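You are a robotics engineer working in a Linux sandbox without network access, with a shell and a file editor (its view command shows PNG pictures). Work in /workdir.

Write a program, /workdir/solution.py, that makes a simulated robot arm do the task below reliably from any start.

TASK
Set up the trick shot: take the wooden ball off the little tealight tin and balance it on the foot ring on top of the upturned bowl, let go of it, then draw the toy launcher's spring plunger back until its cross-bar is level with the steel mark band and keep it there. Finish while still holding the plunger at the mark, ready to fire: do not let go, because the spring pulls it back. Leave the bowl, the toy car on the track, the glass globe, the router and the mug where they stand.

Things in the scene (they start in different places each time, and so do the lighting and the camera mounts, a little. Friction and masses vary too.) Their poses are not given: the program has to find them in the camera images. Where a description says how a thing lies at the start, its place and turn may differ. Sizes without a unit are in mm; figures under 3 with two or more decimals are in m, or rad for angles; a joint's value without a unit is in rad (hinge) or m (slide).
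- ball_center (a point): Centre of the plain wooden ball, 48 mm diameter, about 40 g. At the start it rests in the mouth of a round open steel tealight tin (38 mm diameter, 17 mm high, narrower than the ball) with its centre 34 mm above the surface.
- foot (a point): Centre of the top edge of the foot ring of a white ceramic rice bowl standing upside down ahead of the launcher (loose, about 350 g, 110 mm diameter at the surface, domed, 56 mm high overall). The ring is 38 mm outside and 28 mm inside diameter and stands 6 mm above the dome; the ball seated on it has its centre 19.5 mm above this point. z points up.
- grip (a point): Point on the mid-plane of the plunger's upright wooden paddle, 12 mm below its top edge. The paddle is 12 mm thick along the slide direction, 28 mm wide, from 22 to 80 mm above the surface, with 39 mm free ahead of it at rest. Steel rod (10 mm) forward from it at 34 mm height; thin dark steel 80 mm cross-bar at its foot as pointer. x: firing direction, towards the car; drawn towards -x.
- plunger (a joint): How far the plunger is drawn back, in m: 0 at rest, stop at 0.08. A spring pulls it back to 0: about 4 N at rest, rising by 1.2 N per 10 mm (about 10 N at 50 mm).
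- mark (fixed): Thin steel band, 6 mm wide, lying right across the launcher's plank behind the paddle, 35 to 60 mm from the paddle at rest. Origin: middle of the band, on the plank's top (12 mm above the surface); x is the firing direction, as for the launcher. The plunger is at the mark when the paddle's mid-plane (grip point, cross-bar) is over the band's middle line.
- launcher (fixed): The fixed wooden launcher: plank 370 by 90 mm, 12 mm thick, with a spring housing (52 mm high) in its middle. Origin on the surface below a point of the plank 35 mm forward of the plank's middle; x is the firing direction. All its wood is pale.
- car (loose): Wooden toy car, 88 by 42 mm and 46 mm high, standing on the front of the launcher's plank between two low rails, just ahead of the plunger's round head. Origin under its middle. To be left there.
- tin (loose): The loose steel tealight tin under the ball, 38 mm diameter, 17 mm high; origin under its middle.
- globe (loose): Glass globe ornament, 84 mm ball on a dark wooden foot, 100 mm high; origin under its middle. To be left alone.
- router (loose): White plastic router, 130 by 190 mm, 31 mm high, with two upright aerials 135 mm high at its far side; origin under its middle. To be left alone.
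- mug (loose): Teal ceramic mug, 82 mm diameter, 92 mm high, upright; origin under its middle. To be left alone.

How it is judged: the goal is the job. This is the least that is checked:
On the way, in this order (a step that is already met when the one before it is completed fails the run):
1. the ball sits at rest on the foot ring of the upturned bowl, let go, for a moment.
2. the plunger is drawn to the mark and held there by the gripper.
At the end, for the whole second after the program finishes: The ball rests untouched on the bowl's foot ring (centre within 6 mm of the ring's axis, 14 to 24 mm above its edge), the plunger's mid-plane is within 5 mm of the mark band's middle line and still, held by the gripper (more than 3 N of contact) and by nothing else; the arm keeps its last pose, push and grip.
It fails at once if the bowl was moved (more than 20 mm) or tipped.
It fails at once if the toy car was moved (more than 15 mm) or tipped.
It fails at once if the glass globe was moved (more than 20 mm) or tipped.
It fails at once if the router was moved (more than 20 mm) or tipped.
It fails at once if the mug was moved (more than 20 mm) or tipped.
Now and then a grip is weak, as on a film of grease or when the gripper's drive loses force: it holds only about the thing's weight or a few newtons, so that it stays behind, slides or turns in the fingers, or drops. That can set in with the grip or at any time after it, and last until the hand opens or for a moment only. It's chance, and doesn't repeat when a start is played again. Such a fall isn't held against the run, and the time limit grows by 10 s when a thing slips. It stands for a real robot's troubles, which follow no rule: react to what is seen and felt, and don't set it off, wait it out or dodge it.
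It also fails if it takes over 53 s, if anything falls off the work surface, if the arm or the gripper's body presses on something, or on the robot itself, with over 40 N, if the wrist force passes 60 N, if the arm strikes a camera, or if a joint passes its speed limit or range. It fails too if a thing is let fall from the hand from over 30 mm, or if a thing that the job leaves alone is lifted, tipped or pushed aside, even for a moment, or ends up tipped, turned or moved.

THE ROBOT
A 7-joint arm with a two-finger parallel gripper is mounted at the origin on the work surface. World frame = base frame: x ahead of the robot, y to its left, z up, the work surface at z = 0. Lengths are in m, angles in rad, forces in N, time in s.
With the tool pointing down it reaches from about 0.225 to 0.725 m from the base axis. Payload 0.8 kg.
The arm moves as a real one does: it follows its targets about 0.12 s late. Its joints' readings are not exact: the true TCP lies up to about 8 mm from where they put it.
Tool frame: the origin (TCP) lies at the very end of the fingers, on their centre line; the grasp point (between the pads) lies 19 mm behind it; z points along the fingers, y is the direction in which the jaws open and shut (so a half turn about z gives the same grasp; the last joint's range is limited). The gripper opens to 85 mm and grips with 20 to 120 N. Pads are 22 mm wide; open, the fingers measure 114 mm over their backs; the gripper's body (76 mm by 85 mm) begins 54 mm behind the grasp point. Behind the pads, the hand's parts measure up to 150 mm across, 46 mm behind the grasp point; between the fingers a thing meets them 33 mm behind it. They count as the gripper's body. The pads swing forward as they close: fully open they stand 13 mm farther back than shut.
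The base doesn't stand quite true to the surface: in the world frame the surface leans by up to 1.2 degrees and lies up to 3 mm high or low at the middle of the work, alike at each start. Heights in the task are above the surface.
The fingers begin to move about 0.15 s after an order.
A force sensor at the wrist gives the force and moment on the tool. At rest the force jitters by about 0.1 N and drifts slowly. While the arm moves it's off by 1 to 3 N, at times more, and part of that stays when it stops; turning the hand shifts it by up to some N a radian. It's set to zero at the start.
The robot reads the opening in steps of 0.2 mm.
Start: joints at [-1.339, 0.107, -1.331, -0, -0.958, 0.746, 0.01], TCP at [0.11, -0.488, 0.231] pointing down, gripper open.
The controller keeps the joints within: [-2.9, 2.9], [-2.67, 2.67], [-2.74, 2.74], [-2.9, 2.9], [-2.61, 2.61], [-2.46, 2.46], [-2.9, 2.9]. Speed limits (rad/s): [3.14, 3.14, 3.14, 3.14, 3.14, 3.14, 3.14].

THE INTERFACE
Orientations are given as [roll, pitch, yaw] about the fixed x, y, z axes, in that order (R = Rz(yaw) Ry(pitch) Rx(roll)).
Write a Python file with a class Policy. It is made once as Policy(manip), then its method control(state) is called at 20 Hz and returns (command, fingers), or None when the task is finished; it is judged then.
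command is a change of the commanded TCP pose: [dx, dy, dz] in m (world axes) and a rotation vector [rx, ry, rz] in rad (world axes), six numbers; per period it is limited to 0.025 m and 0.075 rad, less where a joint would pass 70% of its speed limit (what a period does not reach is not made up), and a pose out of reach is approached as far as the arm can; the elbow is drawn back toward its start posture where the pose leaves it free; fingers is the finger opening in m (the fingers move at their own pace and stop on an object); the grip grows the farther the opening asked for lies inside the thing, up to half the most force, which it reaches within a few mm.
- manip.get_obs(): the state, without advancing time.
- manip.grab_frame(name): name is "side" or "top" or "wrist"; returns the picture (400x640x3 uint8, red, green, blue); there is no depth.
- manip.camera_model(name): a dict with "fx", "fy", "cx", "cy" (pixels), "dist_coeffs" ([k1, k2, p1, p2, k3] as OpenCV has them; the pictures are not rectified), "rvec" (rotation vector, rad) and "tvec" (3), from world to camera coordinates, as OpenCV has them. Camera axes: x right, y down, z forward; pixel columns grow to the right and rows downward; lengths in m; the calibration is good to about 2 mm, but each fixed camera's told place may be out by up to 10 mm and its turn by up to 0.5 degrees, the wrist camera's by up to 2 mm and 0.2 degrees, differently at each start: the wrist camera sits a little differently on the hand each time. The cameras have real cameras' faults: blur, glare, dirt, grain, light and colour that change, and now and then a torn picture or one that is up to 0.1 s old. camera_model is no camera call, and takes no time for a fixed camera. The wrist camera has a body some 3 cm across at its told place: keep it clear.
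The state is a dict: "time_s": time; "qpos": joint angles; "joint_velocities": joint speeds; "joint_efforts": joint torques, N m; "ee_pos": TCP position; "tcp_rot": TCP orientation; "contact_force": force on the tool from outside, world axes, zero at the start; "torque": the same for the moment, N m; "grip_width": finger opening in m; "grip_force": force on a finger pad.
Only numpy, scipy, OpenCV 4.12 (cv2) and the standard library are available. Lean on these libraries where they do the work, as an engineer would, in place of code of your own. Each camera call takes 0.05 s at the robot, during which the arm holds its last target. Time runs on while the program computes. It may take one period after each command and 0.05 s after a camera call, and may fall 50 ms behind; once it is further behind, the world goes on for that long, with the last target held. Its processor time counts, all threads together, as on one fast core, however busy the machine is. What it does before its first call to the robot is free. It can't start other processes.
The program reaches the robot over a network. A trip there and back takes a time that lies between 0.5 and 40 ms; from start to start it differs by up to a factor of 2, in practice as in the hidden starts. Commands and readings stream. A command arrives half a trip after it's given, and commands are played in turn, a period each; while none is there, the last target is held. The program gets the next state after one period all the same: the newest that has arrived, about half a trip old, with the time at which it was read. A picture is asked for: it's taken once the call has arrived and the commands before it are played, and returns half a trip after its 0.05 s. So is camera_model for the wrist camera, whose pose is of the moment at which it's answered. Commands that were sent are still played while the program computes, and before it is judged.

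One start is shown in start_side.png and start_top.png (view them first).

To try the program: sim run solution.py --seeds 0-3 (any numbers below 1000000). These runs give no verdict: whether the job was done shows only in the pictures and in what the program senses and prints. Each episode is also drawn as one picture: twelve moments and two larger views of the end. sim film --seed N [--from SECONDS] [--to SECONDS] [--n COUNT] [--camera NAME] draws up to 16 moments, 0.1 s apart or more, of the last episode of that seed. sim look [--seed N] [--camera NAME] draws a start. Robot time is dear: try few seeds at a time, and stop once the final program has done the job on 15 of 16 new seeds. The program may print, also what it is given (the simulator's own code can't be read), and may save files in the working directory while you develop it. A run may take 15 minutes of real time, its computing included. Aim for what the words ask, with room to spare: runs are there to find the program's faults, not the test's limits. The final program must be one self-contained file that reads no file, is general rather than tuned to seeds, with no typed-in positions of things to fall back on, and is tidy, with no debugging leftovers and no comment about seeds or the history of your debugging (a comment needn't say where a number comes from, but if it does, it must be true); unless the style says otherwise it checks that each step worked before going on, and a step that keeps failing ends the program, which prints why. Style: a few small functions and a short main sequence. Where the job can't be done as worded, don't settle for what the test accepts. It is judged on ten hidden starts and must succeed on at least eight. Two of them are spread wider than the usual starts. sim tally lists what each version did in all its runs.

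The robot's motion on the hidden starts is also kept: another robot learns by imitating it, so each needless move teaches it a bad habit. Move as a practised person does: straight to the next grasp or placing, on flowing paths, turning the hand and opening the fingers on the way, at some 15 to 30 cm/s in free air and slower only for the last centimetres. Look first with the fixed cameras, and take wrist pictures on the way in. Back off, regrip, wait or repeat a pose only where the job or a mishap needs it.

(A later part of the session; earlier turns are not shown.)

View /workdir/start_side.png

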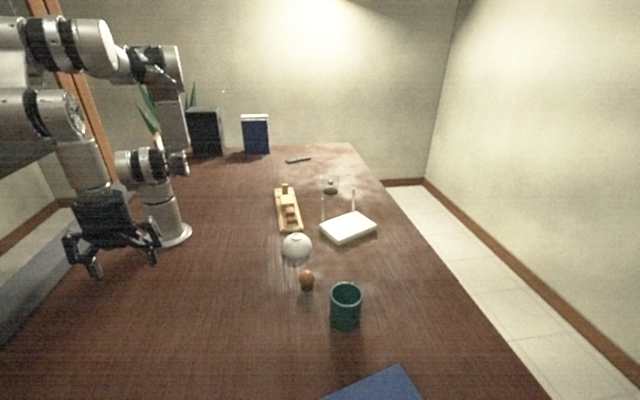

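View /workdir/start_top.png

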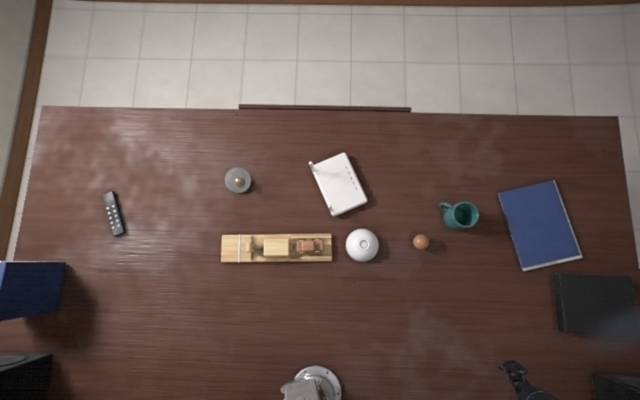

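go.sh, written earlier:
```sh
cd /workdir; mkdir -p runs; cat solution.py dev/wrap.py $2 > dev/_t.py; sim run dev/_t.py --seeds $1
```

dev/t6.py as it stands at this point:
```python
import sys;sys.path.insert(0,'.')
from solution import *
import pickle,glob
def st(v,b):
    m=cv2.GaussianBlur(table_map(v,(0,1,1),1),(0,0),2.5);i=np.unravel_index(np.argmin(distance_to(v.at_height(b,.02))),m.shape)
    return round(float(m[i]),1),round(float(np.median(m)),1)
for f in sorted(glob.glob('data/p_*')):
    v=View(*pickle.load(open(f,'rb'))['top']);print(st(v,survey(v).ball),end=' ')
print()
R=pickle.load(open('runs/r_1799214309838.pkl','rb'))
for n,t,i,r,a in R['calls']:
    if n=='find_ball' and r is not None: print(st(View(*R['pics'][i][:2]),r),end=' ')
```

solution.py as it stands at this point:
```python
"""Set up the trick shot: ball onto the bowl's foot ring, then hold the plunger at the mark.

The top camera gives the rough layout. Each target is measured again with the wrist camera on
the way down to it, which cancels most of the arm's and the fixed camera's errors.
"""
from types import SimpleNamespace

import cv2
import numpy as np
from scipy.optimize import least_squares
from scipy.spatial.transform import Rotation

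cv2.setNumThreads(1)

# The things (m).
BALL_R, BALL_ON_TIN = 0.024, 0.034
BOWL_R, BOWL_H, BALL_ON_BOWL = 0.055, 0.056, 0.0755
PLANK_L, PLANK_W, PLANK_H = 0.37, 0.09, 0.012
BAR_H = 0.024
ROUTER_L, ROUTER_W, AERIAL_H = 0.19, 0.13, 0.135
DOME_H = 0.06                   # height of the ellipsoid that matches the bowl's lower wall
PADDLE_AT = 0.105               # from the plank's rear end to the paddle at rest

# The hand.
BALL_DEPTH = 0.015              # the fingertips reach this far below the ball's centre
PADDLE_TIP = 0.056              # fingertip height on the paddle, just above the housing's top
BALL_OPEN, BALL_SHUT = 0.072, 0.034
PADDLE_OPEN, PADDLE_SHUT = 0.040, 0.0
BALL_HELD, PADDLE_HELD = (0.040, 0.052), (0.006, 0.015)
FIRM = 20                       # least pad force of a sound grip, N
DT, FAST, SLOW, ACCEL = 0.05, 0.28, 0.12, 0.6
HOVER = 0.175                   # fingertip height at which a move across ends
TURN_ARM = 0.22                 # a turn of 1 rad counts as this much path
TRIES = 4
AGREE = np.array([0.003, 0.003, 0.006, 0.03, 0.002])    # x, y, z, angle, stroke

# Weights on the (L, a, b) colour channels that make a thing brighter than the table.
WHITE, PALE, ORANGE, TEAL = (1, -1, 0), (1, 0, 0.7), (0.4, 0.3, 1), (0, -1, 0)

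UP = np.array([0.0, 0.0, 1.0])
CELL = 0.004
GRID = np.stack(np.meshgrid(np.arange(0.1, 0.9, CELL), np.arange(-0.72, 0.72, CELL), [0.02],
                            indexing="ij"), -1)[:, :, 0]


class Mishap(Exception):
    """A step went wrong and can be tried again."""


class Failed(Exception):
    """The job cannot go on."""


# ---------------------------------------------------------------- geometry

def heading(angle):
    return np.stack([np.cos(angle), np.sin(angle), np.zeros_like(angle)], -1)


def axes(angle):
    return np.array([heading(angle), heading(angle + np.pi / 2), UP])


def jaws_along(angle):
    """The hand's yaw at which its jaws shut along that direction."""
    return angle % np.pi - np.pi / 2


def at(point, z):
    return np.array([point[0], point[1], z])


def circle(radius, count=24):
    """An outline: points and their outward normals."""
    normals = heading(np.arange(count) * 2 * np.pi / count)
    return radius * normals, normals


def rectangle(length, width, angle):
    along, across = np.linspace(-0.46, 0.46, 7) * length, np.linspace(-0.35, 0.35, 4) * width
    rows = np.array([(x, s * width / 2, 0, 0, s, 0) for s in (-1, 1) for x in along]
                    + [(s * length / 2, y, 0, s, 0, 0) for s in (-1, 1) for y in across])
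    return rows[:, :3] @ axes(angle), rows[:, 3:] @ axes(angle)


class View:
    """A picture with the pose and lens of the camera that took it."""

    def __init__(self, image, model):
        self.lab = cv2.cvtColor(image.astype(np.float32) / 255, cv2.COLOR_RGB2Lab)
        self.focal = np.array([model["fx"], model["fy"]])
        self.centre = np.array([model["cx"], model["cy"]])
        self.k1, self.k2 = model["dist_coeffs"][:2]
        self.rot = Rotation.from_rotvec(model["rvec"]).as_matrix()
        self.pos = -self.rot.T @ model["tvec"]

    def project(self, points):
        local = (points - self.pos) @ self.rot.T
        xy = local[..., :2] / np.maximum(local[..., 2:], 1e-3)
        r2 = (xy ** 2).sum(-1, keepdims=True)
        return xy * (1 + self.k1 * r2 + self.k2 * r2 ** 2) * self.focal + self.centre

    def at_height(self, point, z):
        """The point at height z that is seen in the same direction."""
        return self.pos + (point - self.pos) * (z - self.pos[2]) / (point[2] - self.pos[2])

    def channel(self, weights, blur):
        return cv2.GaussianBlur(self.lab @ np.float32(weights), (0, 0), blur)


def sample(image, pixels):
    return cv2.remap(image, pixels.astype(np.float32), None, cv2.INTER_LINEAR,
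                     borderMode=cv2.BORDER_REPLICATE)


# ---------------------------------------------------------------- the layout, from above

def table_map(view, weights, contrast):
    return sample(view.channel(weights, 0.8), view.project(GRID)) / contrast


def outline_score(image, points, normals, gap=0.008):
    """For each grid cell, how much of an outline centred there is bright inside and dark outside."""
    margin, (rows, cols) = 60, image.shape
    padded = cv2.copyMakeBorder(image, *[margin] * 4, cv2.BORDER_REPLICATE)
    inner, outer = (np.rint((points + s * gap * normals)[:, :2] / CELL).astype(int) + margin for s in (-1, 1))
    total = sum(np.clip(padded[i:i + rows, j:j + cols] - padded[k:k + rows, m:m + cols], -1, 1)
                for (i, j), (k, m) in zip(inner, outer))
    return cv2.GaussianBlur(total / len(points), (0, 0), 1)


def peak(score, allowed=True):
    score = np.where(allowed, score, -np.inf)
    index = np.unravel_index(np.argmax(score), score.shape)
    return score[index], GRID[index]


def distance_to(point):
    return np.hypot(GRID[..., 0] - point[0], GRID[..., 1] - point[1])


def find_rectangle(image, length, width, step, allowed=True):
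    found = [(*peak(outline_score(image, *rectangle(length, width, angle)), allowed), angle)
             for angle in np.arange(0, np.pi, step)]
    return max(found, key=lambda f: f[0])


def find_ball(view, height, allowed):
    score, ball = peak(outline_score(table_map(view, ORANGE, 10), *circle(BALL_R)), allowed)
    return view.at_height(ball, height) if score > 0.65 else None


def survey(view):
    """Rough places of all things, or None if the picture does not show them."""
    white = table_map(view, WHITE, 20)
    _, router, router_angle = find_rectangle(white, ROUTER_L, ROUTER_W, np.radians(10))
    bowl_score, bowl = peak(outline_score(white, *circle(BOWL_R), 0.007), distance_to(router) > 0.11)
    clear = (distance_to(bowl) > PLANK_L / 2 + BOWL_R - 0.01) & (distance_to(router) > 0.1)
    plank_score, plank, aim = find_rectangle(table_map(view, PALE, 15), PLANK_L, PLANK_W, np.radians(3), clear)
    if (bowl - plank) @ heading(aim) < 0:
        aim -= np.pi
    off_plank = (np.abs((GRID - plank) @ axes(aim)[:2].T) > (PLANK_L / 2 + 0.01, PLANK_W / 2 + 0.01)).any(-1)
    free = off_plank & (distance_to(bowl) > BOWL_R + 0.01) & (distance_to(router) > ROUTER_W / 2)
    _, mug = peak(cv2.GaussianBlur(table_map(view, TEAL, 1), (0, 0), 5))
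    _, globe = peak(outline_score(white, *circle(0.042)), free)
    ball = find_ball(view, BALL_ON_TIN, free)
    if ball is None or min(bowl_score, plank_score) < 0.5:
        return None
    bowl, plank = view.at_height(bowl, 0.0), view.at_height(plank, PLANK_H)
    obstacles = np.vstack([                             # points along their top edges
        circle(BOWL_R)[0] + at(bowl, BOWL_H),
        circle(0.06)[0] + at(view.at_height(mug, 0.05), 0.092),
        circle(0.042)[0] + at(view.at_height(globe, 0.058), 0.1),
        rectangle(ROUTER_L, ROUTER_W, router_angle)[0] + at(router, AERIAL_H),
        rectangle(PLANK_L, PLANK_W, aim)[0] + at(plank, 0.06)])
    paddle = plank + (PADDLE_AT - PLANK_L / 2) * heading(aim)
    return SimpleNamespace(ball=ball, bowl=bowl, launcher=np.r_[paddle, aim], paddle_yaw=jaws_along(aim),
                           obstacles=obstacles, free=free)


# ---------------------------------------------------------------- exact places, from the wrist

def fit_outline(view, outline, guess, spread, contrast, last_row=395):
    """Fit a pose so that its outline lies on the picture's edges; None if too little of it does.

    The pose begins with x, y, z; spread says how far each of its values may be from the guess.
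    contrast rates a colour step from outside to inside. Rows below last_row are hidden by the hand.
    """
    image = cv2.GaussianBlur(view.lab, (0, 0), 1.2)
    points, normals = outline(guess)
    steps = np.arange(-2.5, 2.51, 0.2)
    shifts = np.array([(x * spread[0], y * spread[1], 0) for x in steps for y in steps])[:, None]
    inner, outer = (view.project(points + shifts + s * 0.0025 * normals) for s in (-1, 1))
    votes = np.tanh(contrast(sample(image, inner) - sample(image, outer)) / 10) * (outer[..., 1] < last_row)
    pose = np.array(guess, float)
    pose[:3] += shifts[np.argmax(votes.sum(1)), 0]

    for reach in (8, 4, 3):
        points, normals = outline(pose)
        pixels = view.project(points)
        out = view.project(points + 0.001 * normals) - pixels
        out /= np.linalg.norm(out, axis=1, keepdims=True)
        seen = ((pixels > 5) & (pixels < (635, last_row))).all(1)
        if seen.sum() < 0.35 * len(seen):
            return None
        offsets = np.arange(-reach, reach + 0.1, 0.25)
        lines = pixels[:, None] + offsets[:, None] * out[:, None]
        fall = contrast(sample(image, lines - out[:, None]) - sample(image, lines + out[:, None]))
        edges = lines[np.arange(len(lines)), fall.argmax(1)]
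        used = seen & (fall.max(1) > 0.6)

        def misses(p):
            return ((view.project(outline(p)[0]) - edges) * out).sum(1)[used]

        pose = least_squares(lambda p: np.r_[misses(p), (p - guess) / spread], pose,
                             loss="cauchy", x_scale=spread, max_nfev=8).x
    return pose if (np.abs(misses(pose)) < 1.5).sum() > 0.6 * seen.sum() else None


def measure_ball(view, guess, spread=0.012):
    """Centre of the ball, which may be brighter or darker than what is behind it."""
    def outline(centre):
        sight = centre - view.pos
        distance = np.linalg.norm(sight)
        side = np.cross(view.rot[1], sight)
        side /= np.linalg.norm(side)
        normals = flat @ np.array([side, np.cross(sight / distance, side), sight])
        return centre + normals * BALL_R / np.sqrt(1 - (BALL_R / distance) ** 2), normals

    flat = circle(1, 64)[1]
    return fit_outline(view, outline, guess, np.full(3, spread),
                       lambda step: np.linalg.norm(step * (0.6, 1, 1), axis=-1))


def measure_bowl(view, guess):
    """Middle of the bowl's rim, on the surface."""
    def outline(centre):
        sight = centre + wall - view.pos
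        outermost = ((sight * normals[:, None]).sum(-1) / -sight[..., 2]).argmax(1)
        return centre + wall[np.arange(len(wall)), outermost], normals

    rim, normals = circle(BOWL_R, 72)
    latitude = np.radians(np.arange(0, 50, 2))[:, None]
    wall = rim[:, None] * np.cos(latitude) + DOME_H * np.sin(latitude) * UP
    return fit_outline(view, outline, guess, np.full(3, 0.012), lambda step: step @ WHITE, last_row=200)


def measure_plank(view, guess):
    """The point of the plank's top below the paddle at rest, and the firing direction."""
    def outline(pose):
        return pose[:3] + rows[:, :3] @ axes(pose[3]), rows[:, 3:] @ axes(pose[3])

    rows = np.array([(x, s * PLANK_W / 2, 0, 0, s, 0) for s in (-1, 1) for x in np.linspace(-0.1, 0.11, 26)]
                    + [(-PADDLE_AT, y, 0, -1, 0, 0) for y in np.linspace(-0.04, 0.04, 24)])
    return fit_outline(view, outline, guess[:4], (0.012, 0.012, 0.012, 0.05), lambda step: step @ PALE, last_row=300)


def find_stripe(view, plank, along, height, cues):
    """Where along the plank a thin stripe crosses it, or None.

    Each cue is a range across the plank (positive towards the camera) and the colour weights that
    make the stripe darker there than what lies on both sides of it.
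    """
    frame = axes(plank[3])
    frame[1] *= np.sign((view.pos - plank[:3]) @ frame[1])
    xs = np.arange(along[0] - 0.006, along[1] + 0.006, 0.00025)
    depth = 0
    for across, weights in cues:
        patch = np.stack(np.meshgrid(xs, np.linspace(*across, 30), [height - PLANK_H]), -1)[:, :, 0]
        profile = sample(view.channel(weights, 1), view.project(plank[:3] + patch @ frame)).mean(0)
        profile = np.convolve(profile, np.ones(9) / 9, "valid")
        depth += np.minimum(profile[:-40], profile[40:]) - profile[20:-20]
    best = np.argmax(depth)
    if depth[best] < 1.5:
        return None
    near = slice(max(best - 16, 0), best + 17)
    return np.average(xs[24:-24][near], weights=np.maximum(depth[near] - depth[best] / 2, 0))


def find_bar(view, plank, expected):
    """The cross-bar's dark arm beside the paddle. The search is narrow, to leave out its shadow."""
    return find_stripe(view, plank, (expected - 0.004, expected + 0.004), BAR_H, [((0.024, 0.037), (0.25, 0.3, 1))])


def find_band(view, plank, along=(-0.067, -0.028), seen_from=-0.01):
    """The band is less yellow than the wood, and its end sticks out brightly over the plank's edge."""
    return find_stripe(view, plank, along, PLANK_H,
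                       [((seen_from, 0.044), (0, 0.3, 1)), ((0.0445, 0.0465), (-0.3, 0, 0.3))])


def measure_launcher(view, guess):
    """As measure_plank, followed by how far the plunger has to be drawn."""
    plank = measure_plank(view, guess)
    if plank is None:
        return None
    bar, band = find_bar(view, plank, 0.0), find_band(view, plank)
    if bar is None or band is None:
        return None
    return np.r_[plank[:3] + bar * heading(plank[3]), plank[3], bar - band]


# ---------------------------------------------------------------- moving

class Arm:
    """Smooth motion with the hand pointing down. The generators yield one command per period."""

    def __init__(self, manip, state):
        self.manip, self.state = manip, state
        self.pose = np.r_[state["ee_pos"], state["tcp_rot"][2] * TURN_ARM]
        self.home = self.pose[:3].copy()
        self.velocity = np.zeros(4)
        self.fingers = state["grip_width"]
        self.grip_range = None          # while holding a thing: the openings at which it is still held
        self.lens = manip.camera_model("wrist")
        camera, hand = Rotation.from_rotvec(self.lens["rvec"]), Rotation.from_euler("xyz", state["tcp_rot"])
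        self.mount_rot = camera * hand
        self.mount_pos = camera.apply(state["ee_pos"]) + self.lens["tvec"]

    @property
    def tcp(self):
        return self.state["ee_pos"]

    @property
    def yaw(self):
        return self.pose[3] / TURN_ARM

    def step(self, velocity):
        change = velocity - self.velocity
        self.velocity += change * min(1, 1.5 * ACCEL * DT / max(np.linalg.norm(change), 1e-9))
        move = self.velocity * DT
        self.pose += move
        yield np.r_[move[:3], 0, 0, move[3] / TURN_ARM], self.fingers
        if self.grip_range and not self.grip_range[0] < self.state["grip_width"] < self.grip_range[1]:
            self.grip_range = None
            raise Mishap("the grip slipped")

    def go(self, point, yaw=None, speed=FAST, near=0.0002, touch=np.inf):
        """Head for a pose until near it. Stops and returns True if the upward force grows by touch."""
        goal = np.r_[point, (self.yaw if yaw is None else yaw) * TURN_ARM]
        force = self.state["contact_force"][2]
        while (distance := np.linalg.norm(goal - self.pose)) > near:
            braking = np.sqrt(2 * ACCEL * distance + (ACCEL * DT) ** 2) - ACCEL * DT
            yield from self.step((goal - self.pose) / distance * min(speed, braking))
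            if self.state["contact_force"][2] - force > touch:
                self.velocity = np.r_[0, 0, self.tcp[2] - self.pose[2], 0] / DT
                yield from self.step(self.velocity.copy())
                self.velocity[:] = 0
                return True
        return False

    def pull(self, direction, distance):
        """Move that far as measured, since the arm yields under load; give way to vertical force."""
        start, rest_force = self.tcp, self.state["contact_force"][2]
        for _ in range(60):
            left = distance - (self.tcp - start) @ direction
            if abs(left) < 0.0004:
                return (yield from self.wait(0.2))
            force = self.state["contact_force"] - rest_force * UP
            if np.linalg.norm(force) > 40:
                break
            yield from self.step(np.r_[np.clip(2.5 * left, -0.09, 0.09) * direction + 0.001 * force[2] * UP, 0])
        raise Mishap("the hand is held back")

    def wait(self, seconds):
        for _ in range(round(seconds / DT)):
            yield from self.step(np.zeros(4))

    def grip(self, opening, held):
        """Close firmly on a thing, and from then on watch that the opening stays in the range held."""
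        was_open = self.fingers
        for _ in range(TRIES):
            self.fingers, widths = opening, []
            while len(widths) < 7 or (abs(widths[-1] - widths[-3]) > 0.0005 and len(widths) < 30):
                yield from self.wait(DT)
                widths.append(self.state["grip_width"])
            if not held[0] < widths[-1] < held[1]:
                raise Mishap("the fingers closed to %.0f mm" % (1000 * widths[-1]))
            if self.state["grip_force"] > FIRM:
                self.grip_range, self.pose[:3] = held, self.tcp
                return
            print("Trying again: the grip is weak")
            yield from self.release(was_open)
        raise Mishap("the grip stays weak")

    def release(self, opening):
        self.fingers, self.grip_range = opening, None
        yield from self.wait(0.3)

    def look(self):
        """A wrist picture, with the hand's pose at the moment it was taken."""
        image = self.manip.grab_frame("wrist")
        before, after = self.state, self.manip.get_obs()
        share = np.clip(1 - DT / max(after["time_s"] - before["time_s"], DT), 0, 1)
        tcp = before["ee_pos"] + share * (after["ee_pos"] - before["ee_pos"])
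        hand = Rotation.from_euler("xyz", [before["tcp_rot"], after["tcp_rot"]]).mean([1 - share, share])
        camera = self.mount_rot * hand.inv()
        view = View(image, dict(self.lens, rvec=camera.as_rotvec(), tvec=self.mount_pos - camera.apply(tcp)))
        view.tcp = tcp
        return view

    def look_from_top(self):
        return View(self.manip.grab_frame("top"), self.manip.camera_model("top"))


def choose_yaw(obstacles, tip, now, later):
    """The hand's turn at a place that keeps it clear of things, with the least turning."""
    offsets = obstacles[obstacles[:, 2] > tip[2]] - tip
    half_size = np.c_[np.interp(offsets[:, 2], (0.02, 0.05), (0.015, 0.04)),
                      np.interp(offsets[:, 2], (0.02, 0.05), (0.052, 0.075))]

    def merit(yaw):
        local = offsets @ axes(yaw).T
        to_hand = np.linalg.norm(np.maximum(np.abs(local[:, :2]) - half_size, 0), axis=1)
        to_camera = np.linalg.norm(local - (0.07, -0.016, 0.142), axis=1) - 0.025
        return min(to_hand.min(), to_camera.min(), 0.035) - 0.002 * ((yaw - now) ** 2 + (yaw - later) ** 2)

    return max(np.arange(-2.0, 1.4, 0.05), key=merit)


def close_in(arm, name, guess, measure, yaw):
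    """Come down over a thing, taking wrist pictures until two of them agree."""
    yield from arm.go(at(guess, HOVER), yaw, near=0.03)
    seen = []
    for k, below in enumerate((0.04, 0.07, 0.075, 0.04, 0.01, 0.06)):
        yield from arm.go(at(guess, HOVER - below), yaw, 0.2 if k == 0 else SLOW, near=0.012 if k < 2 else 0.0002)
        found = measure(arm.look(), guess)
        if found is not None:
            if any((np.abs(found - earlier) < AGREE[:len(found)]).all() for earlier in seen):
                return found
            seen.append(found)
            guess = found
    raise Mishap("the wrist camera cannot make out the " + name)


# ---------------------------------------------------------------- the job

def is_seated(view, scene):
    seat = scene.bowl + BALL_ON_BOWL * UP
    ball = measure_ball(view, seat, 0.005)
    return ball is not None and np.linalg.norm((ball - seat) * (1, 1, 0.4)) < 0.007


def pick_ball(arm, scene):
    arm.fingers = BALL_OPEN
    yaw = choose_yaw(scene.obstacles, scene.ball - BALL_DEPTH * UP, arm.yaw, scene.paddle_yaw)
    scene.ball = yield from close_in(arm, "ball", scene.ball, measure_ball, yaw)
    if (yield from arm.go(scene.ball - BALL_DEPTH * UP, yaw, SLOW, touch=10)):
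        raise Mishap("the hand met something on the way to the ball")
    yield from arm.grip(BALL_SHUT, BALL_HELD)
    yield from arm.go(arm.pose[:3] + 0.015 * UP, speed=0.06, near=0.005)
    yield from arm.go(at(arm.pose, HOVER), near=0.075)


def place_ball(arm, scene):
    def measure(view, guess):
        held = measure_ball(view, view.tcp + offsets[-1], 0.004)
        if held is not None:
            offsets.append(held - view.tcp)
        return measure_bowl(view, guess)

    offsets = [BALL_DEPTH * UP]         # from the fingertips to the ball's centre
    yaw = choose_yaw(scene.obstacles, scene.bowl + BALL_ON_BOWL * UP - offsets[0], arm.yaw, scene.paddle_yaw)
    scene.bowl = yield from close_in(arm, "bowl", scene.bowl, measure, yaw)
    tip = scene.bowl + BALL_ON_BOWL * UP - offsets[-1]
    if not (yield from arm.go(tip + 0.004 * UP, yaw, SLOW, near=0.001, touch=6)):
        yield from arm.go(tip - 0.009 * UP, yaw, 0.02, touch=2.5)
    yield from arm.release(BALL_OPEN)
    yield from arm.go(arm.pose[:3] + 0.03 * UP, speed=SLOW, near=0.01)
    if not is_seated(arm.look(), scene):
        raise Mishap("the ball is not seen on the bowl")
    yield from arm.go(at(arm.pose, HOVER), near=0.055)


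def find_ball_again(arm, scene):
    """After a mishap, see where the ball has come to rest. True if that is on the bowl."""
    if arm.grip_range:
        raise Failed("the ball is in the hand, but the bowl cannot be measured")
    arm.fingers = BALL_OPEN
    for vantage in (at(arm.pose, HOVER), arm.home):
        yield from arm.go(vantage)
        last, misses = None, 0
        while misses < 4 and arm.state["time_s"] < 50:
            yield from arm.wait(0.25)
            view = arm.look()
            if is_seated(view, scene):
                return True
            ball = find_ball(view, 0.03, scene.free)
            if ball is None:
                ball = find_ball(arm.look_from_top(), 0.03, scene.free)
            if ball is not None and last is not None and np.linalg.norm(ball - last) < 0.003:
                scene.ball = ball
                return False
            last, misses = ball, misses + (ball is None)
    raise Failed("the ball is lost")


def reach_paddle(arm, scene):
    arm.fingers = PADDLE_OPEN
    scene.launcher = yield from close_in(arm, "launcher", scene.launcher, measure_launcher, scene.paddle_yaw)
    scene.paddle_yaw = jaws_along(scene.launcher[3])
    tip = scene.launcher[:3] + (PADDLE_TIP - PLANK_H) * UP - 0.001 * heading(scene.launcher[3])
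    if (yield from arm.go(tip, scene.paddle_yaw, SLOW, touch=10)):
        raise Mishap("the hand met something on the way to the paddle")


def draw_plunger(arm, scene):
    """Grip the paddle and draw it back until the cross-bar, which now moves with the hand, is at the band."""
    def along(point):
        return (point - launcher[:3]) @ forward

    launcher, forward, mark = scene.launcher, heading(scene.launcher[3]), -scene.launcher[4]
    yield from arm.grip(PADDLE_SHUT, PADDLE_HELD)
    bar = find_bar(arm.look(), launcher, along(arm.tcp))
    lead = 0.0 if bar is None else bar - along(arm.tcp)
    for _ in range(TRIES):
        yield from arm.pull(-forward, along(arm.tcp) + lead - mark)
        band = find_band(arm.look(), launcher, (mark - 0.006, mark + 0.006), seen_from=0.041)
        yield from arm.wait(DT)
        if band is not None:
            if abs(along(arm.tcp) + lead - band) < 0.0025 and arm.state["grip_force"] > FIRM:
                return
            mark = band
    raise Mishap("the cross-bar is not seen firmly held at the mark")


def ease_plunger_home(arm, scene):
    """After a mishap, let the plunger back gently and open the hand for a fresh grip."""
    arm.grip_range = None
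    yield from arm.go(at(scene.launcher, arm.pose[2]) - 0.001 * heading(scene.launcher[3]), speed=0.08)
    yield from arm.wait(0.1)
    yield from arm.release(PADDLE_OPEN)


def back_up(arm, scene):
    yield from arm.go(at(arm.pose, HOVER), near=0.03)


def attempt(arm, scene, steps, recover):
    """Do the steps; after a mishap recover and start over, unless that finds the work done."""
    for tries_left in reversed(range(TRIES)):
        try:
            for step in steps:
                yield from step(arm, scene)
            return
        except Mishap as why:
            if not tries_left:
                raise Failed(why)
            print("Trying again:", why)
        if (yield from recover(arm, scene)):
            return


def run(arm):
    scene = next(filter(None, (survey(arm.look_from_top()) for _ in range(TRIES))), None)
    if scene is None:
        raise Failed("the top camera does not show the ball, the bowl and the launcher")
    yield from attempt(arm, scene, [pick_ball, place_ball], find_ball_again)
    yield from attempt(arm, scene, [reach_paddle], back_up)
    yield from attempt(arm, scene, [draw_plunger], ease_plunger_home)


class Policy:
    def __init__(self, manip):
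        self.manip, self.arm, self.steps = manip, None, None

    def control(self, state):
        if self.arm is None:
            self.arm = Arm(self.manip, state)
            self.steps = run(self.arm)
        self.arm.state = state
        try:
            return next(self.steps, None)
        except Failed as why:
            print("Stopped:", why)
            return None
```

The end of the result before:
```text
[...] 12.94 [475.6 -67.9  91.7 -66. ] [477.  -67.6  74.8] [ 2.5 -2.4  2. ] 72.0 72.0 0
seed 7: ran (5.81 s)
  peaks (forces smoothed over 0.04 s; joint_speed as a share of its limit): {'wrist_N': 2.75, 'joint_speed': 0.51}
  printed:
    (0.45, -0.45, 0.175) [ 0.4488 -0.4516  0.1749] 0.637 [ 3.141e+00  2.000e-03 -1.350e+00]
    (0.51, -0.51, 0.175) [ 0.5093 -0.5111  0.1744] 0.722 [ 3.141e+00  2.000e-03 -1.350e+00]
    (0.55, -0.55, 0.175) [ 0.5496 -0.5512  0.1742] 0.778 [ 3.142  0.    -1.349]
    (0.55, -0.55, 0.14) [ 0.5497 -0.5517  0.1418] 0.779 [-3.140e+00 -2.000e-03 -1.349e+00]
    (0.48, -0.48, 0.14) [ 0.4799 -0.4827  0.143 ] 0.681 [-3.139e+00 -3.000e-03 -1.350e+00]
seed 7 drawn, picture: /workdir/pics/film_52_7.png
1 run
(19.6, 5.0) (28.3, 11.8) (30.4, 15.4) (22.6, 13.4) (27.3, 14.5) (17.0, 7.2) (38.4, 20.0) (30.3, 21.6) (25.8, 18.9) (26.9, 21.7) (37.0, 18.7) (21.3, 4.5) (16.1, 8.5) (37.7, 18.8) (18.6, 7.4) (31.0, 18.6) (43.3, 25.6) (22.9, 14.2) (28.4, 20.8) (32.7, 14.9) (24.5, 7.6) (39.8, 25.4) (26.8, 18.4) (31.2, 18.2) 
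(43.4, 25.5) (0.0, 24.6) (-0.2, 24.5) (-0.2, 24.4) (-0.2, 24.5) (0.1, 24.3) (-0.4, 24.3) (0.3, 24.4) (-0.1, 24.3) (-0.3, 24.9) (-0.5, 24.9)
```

```bash
cd /workdir; python - <<'E'
s=open('solution.py').read()
def rep(a,b):
    global s
    assert s.count(a)==1,(a,s.count(a))
    s=s.replace(a,b)
rep("np.arange(0.1, 0.9, CELL)","np.arange(-0.04, 0.9, CELL)")
rep('''def rectangle(length, width, angle):
    along, across = np.linspace(-0.46, 0.46, 7) * length, np.linspace(-0.35, 0.35, 4) * width
''','''def rectangle(length, width, angle, count=7):
    along = (np.arange(count) + 0.5) / count * length - length / 2
    across = (np.arange(count // 2 + 1) + 0.5) / (count // 2 + 1) * width - width / 2
''')
rep('''    score, ball = peak(outline_score(table_map(view, ORANGE, 10), *circle(BALL_R)), allowed)
''','''    """An orange disc; the test on warmth of colour leaves out the arm's shiny parts and the tin."""
    warmth = cv2.GaussianBlur(table_map(view, WARM, 1), (0, 0), 2.5)
    score, ball = peak(outline_score(table_map(view, ORANGE, 10), *circle(BALL_R)),
                       allowed & (warmth > 0.5 * np.median(warmth) + 4))
''')
rep("WHITE, PALE, ORANGE, TEAL = (1, -1, 0), (1, 0, 0.7), (0.4, 0.3, 1), (0, -1, 0)","WHITE, PALE, ORANGE, WARM, TEAL = (1, -1, 0), (1, 0, 0.7), (0.4, 0.3, 1), (0, 1, 1), (0, -1, 0)")
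rep('''    _, router, router_angle = find_rectangle(white, ROUTER_L, ROUTER_W, np.radians(10))
    bowl_score, bowl = peak(outline_score(white, *circle(BOWL_R), 0.007), distance_to(router) > 0.11)
    clear = (distance_to(bowl) > PLANK_L / 2 + BOWL_R - 0.01) & (distance_to(router) > 0.1)
''','''    radius = distance_to((0, 0))
    _, router, router_angle = find_rectangle(white, ROUTER_L, ROUTER_W, np.radians(10), radius > REACH[0])
    free = (radius > REACH[0]) & (radius < REACH[1]) & (distance_to(router) > ROUTER_W / 2 + 0.01)
    bowl_score, bowl = peak(outline_score(white, *circle(BOWL_R), 0.007), free)
    clear = free & (distance_to(bowl) > PLANK_L / 2 + BOWL_R - 0.01)
''')
rep('''    free = off_plank & (distance_to(bowl) > BOWL_R + 0.01) & (distance_to(router) > ROUTER_W / 2)
''','''    free &= off_plank & (distance_to(bowl) > BOWL_R + 0.01)
''')
rep("rectangle(ROUTER_L, ROUTER_W, router_angle)[0]","rectangle(ROUTER_L, ROUTER_W, router_angle, 20)[0]")
rep("rectangle(PLANK_L, PLANK_W, aim)[0]","rectangle(PLANK_L, PLANK_W, aim, 30)[0]")
rep("SimpleNamespace(ball=ball, bowl=bowl,","SimpleNamespace(ball=ball, tin=ball, bowl=bowl,")
rep("BALL_R, BALL_ON_TIN = 0.024, 0.034","BALL_R, BALL_ON_TIN, TIN_R, TIN_H = 0.024, 0.034, 0.019, 0.017")
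rep("HOVER = 0.175 ","REACH = (0.2, 0.78)             # distances from the base at which things are looked for\nHOVER = 0.175 ")
rep('''        to_hand = np.linalg.norm(np.maximum(np.abs(local[:, :2]) - half_size, 0), axis=1)
''','''        beyond = np.abs(local[:, :2]) - half_size
        to_hand = np.linalg.norm(np.maximum(beyond, 0), axis=1) + np.minimum(beyond.max(1), 0)
''')
rep('''    yield from arm.go(at(guess, HOVER), yaw, near=0.03)
''','''    halfway = (arm.pose[:2] + guess[:2]) / 2
    if np.linalg.norm(halfway) < 0.3 and np.linalg.norm(halfway - guess[:2]) > 0.1:     # round the base
        yield from arm.go(at(0.34 * halfway / np.linalg.norm(halfway), HOVER), near=0.08)
    yield from arm.go(at(guess, HOVER), yaw, near=0.03)
''')
rep('''    yaw = choose_yaw(scene.obstacles, scene.ball - BALL_DEPTH * UP, arm.yaw, scene.paddle_yaw)
''','''    obstacles = scene.obstacles
    if np.linalg.norm(scene.ball - scene.tin) > TIN_R:
        obstacles = np.vstack([obstacles, circle(TIN_R)[0] + at(scene.tin, TIN_H)])
    yaw = choose_yaw(obstacles, scene.ball - BALL_DEPTH * UP, arm.yaw, scene.paddle_yaw)
''')
rep('''        held = measure_ball(view, view.tcp + offsets[-1], 0.004)
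        if held is not None:
            offsets.append(held - view.tcp)
        return''','''        for offset in (offsets[-1], np.zeros(3)):       # it may have slid to the fingertips
            held = measure_ball(view, view.tcp + offset, 0.004)
            if held is not None:
                offsets.append(held - view.tcp)
                break
        return''')
rep('''    if not (yield from arm.go(tip + 0.004 * UP, yaw, SLOW, near=0.001, touch=6)):
        yield from arm.go(tip - 0.009 * UP, yaw, 0.02, touch=2.5)
''','''    for above, speed, near, touch in ((0.006, SLOW, 0.008, 6), (0.003, 0.05, 0.001, 5), (-0.009, 0.02, 0.001, 2.5)):
        if (yield from arm.go(tip + above * UP, yaw, speed, near, touch)):
            break
''')
rep('raise Failed("the ball is lost")','raise Failed("the ball is not seen at rest within reach")')
open('solution.py','w').write(s)
E
cat > dev/t7.py <<'E'
import sys;sys.path.insert(0,'.')
from solution import *
import pickle,glob,time
np.set_printoptions(precision=0,suppress=True,linewidth=200)
V=[View(*pickle.load(open(f,'rb'))['top']) for f in sorted(glob.glob('data/p_*'))]
for v in V:
    t=time.process_time();r=survey(v);print(round(time.process_time()-t,2),r.ball*1e3,r.bowl*1e3,r.launcher*1e3,round(choose_yaw(r.obstacles,r.ball-.015*UP,-1.35,r.paddle_yaw),2))
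R=pickle.load(open('runs/r_1799214309838.pkl','rb'));sc=survey(View(*R['pics'][0][:2]))
print([find_ball(View(*R['pics'][c[2]][:2]),.03,sc.free) is not None and find_ball(View(*R['pics'][c[2]][:2]),.03,sc.free)*1e3 for c in R['calls'] if c[0]=='find_ball'])
E
OMP_NUM_THREADS=1 python dev/t7.py; sh dev/go.sh 16,19 dev/inj_c.py > o.txt; python dev/summ.py o.txt;  grep drawn o.txt
```

```text
0.18 [ 518. -277.   34.] [555. 102.   0.] [  476.   457.    12. -1361.] -0.55
0.18 [ 538. -340.   34.] [ 396. -199.    0.] [  489.   175.    12. -1780.] -0.15
0.18 [ 566. -205.   34.] [458. -49.   0.] [  517.   317.    12. -1728.] -0.45
0.18 [ 491. -253.   34.] [441.  -4.   0.] [  420.   362.    12. -1518.] -0.65
0.18 [ 565. -198.   34.] [446. -81.   0.] [  510.   276.    12. -1780.] -0.8
0.18 [ 451. -229.   34.] [519. -94.   0.] [  550.   273.    12. -1676.] -1.3
0.18 [ 514. -439.   34.] [441.   4.   0.] [  453.   354.    12. -1623.] -0.7
0.18 [ 474. -186.   34.] [474. -77.   0.] [  518.   281.    12. -1676.] -1.45
0.19 [ 503. -182.   34.] [510.  -4.   0.] [  472.   353.    12. -1466.] -0.5
0.18 [ 534. -384.   34.] [ 482. -175.    0.] [  436.   172.    12. -1466.] -0.05
0.18 [ 499. -317.   34.] [502. -36.   0.] [  558.   333.    12. -1728.] -0.5
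0.18 [ 372. -372.   34.] [ 376. -179.    0.] [  453.   187.    12. -1780.] -0.8
0.18 [ 526. -344.   34.] [494. -61.   0.] [  529.   289.    12. -1676.] -0.45
0.18 [ 431. -336.   34.] [506.  16.   0.] [  562.   365.    12. -1728.] -0.75
0.17 [ 372. -360.   34.] [547.   0.   0.] [  480.   369.    12. -1414.] -0.6
0.17 [ 459. -344.   34.] [462.  65.   0.] [  530.   429.    12. -1780.] -0.8
0.17 [ 384. -293.   34.] [ 482. -154.    0.] [  501.   201.    12. -1623.] -0.7
0.17 [ 380. -186.   34.] [ 478. -151.    0.] [  489.   201.    12. -1623.] 0.3
0.17 [ 388. -356.   34.] [514.   0.   0.] [  578.   376.    12. -1780.] -0.8
0.17 [ 388. -218.   34.] [478.   0.   0.] [  546.   356.    12. -1780.] -0.8
0.17 [ 518. -427.   34.] [ 482. -147.    0.] [  485.   213.    12. -1571.] 0.15
0.17 [ 554. -273.   34.] [449.  36.   0.] [  521.   417.    12. -1728.] -0.75
0.18 [ 348. -233.   34.] [490. -69.   0.] [  469.   298.    12. -1518.] -0.65
0.18 [ 518. -384.   34.] [421. -61.   0.] [  485.   288.    12. -1728.] -0.75
[array([ 384., -298.,   30.]), False, array([ 74., 226.,  30.]), False, array([ 35., 262.,  30.]), False, array([ -9., 301.,  30.]), False, array([ -9., 301.,  30.]), False, array([ -9., 301.,  30.]), False, array([ -9., 301.,  30.]), False, array([ -9., 301.,  30.]), False, array([ -9., 301.,  30.]), False, array([ -9., 301.,  30.]), False, array([ -9., 301.,  30.])]
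== 16 runs/r_1799214465824.pkl ran (13.41 s, 0.47 s of it while the program computed) {'wrist_N': 2.4, 'joint_speed': 0.2} ['Trying again: the grip slipped', 'Stopped: the ball is not seen at rest within reach']
   e_ball [ 380.6 -283.5   25.1] [ 381.  -283.9   26.7] None None None None None None None None None None None None
   e_bowl [ 479.8 -146.5   -6.8] [ 479.3 -146.5   -6.3]
   uncher 
   nd_bar 
   release z [ 482.3 -148.6  112.4] dF [ 1.1 -1.5  1.5]
   yaws [-0.7, -0.4] end [-0.3 -1.1  0.1] 72.0 0
== 19 runs/r_1799214475763.pkl ran (28.24 s, 0.57 s of it while the program computed) {'wrist_N': 10.43, 'joint_speed': 0.35} ['Trying again: the grip slipped']
   e_ball [ 373.5 -228.3   25.5] [ 373.8 -228.5   26.8] None h[ -0.8   4.3 -12.1] None None None None None None None None None [294.6  31.   16.6] [295.   31.2  17.3] h[-0.1  0.9  7.9] h[-1.3  1.   7.6] [463.8 -14.2  68.5]
   e_bowl [465.  -12.7  -6. ] [465.4 -13.1  -5.7] [464.4 -13.3  -6.7] [464.2 -13.4  -6.2]
   uncher [  536.1   342.7     8.8 -1760.9    54.1] [  535.6   342.6     8.4 -1761.4    54.2]
   nd_bar 1.4 1.9 -0.9
   release z [469.2 -10.7 110.3] dF [ 0.9 -1.1  1.2]
   release z [464.9 -14.8  59.3] dF [-1.  -0.3  6.7]
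   yaws [-0.8, -0.5, -0.35, 0.55] end [ -1.1 -10.5   1.5] 10.9 61
seed 16 drawn, picture: /workdir/pics/film_54_16.png
seed 19 drawn, picture: /workdir/pics/film_54_19.png
```

View /workdir/pics/film_54_16.png

View /workdir/pics/film_54_19.png

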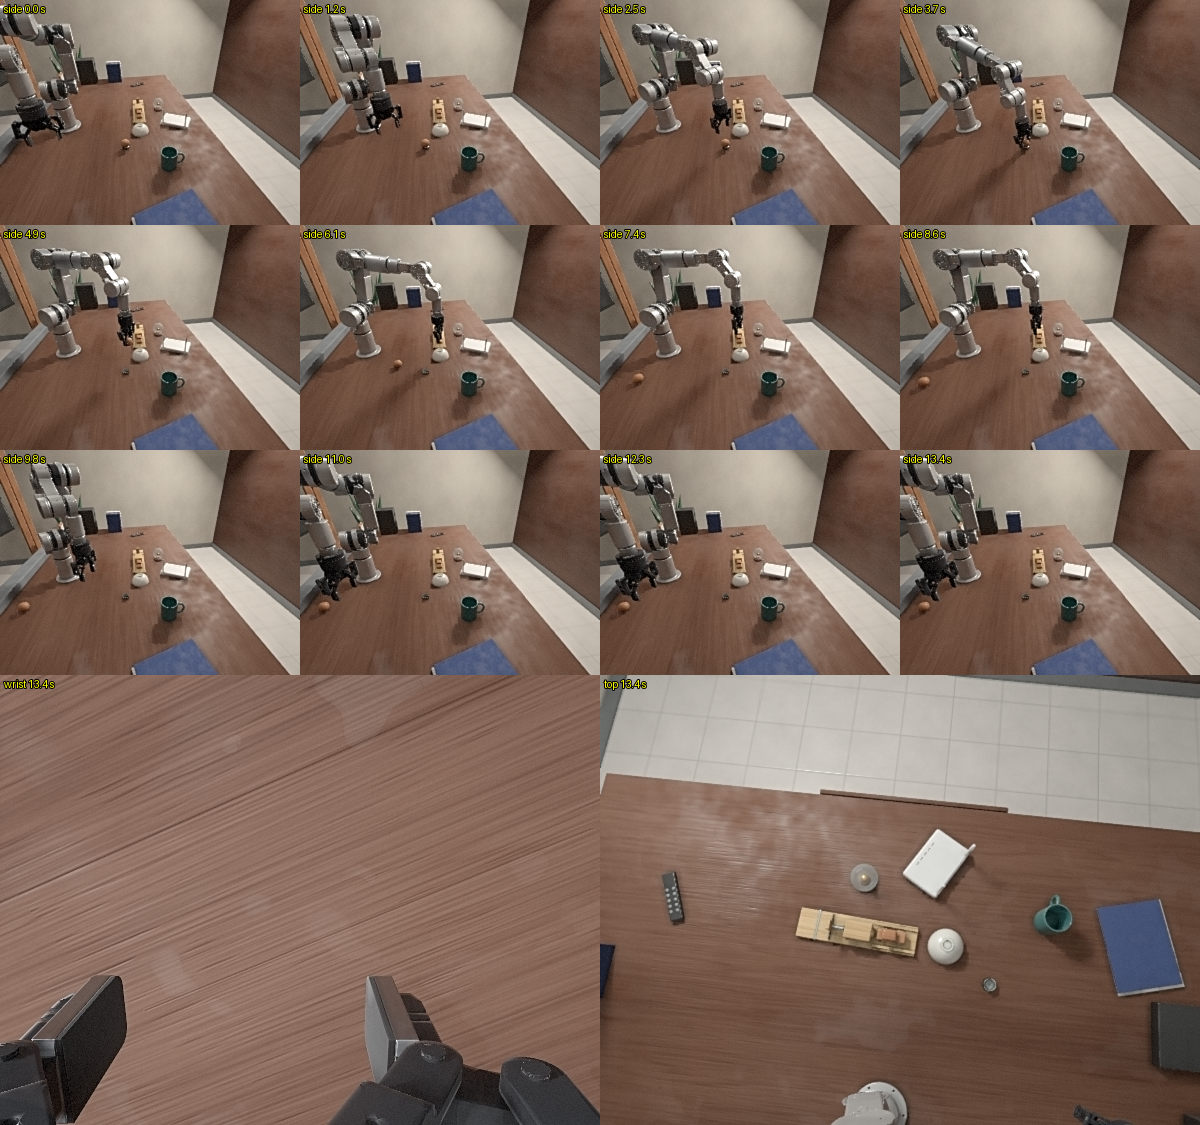

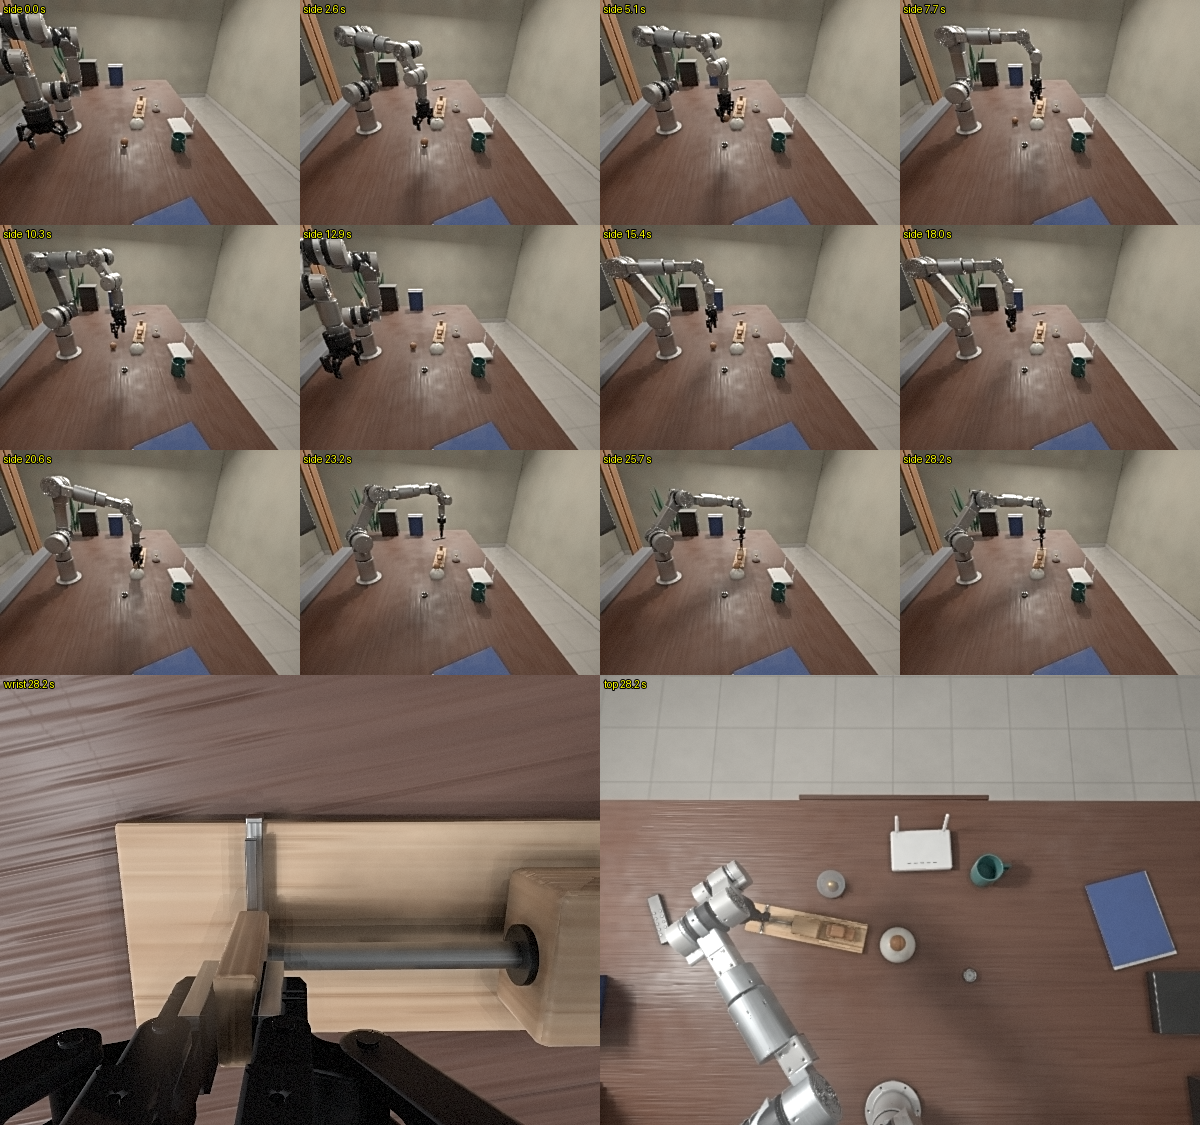

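```bash
cd /workdir; python - <<'E'
s=open('solution.py').read()
a="choose_yaw(scene.obstacles, scene.bowl + BALL_ON_BOWL * UP - offsets[0],"
assert a in s
s=s.replace(a,"choose_yaw(scene.obstacles, at(scene.bowl, BALL_ON_BOWL - BALL_DEPTH),")
open('solution.py','w').write(s)
E
cat > dev/t8.py <<'E'
import sys;sys.path.insert(0,'.')
from solution import *
import solution as S
import pickle,glob,collections
np.set_printoptions(precision=1,suppress=True,linewidth=200)
rng=np.random.default_rng(0)
def deg(im,k):
    x=im.astype(np.float32)
    if k=='bright': x=x*1.35
    if k=='dark': x=x*.45+rng.normal(0,3,x.shape)
    if k=='noise': x=x+cv2.GaussianBlur(rng.normal(0,20,x.shape),(0,0),.7)
    if k=='blur': x=cv2.GaussianBlur(x,(0,0),2.5)
    if k=='haze':
        yy,xx=np.mgrid[:400,:640];c=rng.uniform((200,80),(400,250));w=.7*np.exp(-((xx-c[0])**2+(yy-c[1])**2)/2/70**2)[...,None];x=x*(1-w)+w*230
    return np.clip(x,0,255).astype(np.uint8)
res=collections.defaultdict(list)
for f in sorted(glob.glob('runs/*'))[2:]:
    R=pickle.load(open(f,'rb'));C=R['calls'];done=set()
    sv=[c for c in C if c[0]=='survey'][0][3]
    jobs=[]
    for n,t,i,r,a in C:
        if n in('measure_ball','measure_bowl','measure_launcher') and r is not None:
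            key=n
            if n=='measure_ball' and len(a)>1: key+='_hand' if a[1]<.0045 else '_seat'
            if key in done: continue
            done.add(key);jobs.append((key,n,i,r,a))
    for k in ['none','bright','dark','noise','blur','haze']:
        for key,n,i,r,a in jobs:
            im,m=R['pics'][i][:2];p=getattr(S,n)(View(deg(im,k),m),*[x if x.ndim else float(x) for x in a])
            res[key,k].append(None if p is None else np.abs(p-r)*1e3)
        s2=survey(View(deg(R['pics'][0][0],k),R['pics'][0][1]))
        res['survey',k].append(None if s2 is None else np.array([np.linalg.norm((getattr(s2,q)-sv[q])[:2]) for q in('ball','bowl','launcher')])*1e3)
for key in sorted(res):
    v=res[key];g=np.array([x for x in v if x is not None]);print(key,len(v)-len(g),'/',len(v),'max',g.max(0),'p90',np.percentile(g,90,axis=0))
E
OMP_NUM_THREADS=1 python dev/t8.py
```

```text
('measure_ball', 'blur') 0 / 21 max [1.2 1.  3.8] p90 [0.7 0.8 2.9]
('measure_ball', 'bright') 0 / 21 max [0.5 0.9 5.1] p90 [0.4 0.3 2.3]
('measure_ball', 'dark') 0 / 21 max [0.4 0.6 1.4] p90 [0.3 0.4 1.1]
('measure_ball', 'haze') 0 / 21 max [0.2 0.3 1.2] p90 [0.1 0.2 0.4]
('measure_ball', 'noise') 1 / 21 max [0.7 1.5 4.6] p90 [0.7 0.8 2.6]
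('measure_ball', 'none') 0 / 21 max [0. 0. 0.] p90 [0. 0. 0.]
('measure_ball_hand', 'blur') 6 / 19 max [0.5 0.4 1.7] p90 [0.5 0.4 1.4]
('measure_ball_hand', 'bright') 1 / 19 max [0.2 0.2 0.6] p90 [0.1 0.1 0.4]
('measure_ball_hand', 'dark') 3 / 19 max [0.2 0.3 1.3] p90 [0.1 0.2 0.3]
('measure_ball_hand', 'haze') 0 / 19 max [0.2 0.4 0.3] p90 [0.1 0.1 0.3]
('measure_ball_hand', 'noise') 3 / 19 max [0.2 0.2 0.8] p90 [0.2 0.2 0.7]
('measure_ball_hand', 'none') 0 / 19 max [0. 0. 0.] p90 [0. 0. 0.]
('measure_ball_seat', 'blur') 1 / 19 max [0.7 0.4 1.1] p90 [0.6 0.4 1. ]
('measure_ball_seat', 'bright') 0 / 19 max [1.7 0.2 2.3] p90 [0.5 0.2 0.8]
('measure_ball_seat', 'dark') 1 / 19 max [0.2 0.4 0.7] p90 [0.2 0.1 0.5]
('measure_ball_seat', 'haze') 1 / 19 max [0.2 0.1 0.3] p90 [0.1 0.1 0.2]
('measure_ball_seat', 'noise') 2 / 19 max [0.6 0.4 1.3] p90 [0.3 0.2 0.8]
('measure_ball_seat', 'none') 0 / 19 max [0. 0. 0.] p90 [0. 0. 0.]
('measure_bowl', 'blur') 0 / 21 max [0.5 0.5 1.8] p90 [0.4 0.3 1.4]
('measure_bowl', 'bright') 0 / 21 max [0.7 0.2 2.4] p90 [0.5 0.2 1.9]
('measure_bowl', 'dark') 0 / 21 max [0.2 0.3 1.7] p90 [0.1 0.2 1. ]
('measure_bowl', 'haze') 0 / 21 max [0.1 0.1 0.5] p90 [0.1 0.1 0.4]
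('measure_bowl', 'noise') 0 / 21 max [0.4 0.6 4. ] p90 [0.3 0.2 1.7]
('measure_bowl', 'none') 0 / 21 max [0. 0. 0.] p90 [0. 0. 0.]
('measure_launcher', 'blur') 0 / 19 max [0.4 0.7 1.3 1.9 0.8] p90 [0.3 0.5 0.9 1.1 0.7]
('measure_launcher', 'bright') 0 / 19 max [0.7 0.6 2.5 1.3 0.9] p90 [0.5 0.4 2.2 1.1 0.4]
('measure_launcher', 'dark') 0 / 19 max [0.3 0.5 1.6 1.7 0.6] p90 [0.1 0.2 0.6 1.1 0.4]
('measure_launcher', 'haze') 0 / 19 max [0.1 0.5 0.3 1.6 0.6] p90 [0.1 0.2 0.3 0.4 0.3]
('measure_launcher', 'noise') 0 / 19 max [0.2 0.5 0.5 1.7 0.7] p90 [0.1 0.3 0.5 1.1 0.4]
('measure_launcher', 'none') 0 / 19 max [0.  0.6 0.  0.  0.6] p90 [0.  0.2 0.  0.  0.2]
('survey', 'blur') 0 / 21 max [4.  5.8 4.2] p90 [4.  4.1 0. ]
('survey', 'bright') 1 / 21 max [4.  4.1 4. ] p90 [0.  0.4 4. ]
('survey', 'dark') 3 / 21 max [4.  4.1 4. ] p90 [4.  1.2 4. ]
('survey', 'haze') 1 / 21 max [4.  4.1 4.2] p90 [0.4 4.1 4. ]
('survey', 'noise') 0 / 21 max [5.6 4.1 4. ] p90 [4.  4.1 4. ]
('survey', 'none') 0 / 21 max [0. 0. 4.] p90 [0. 0. 0.]
```

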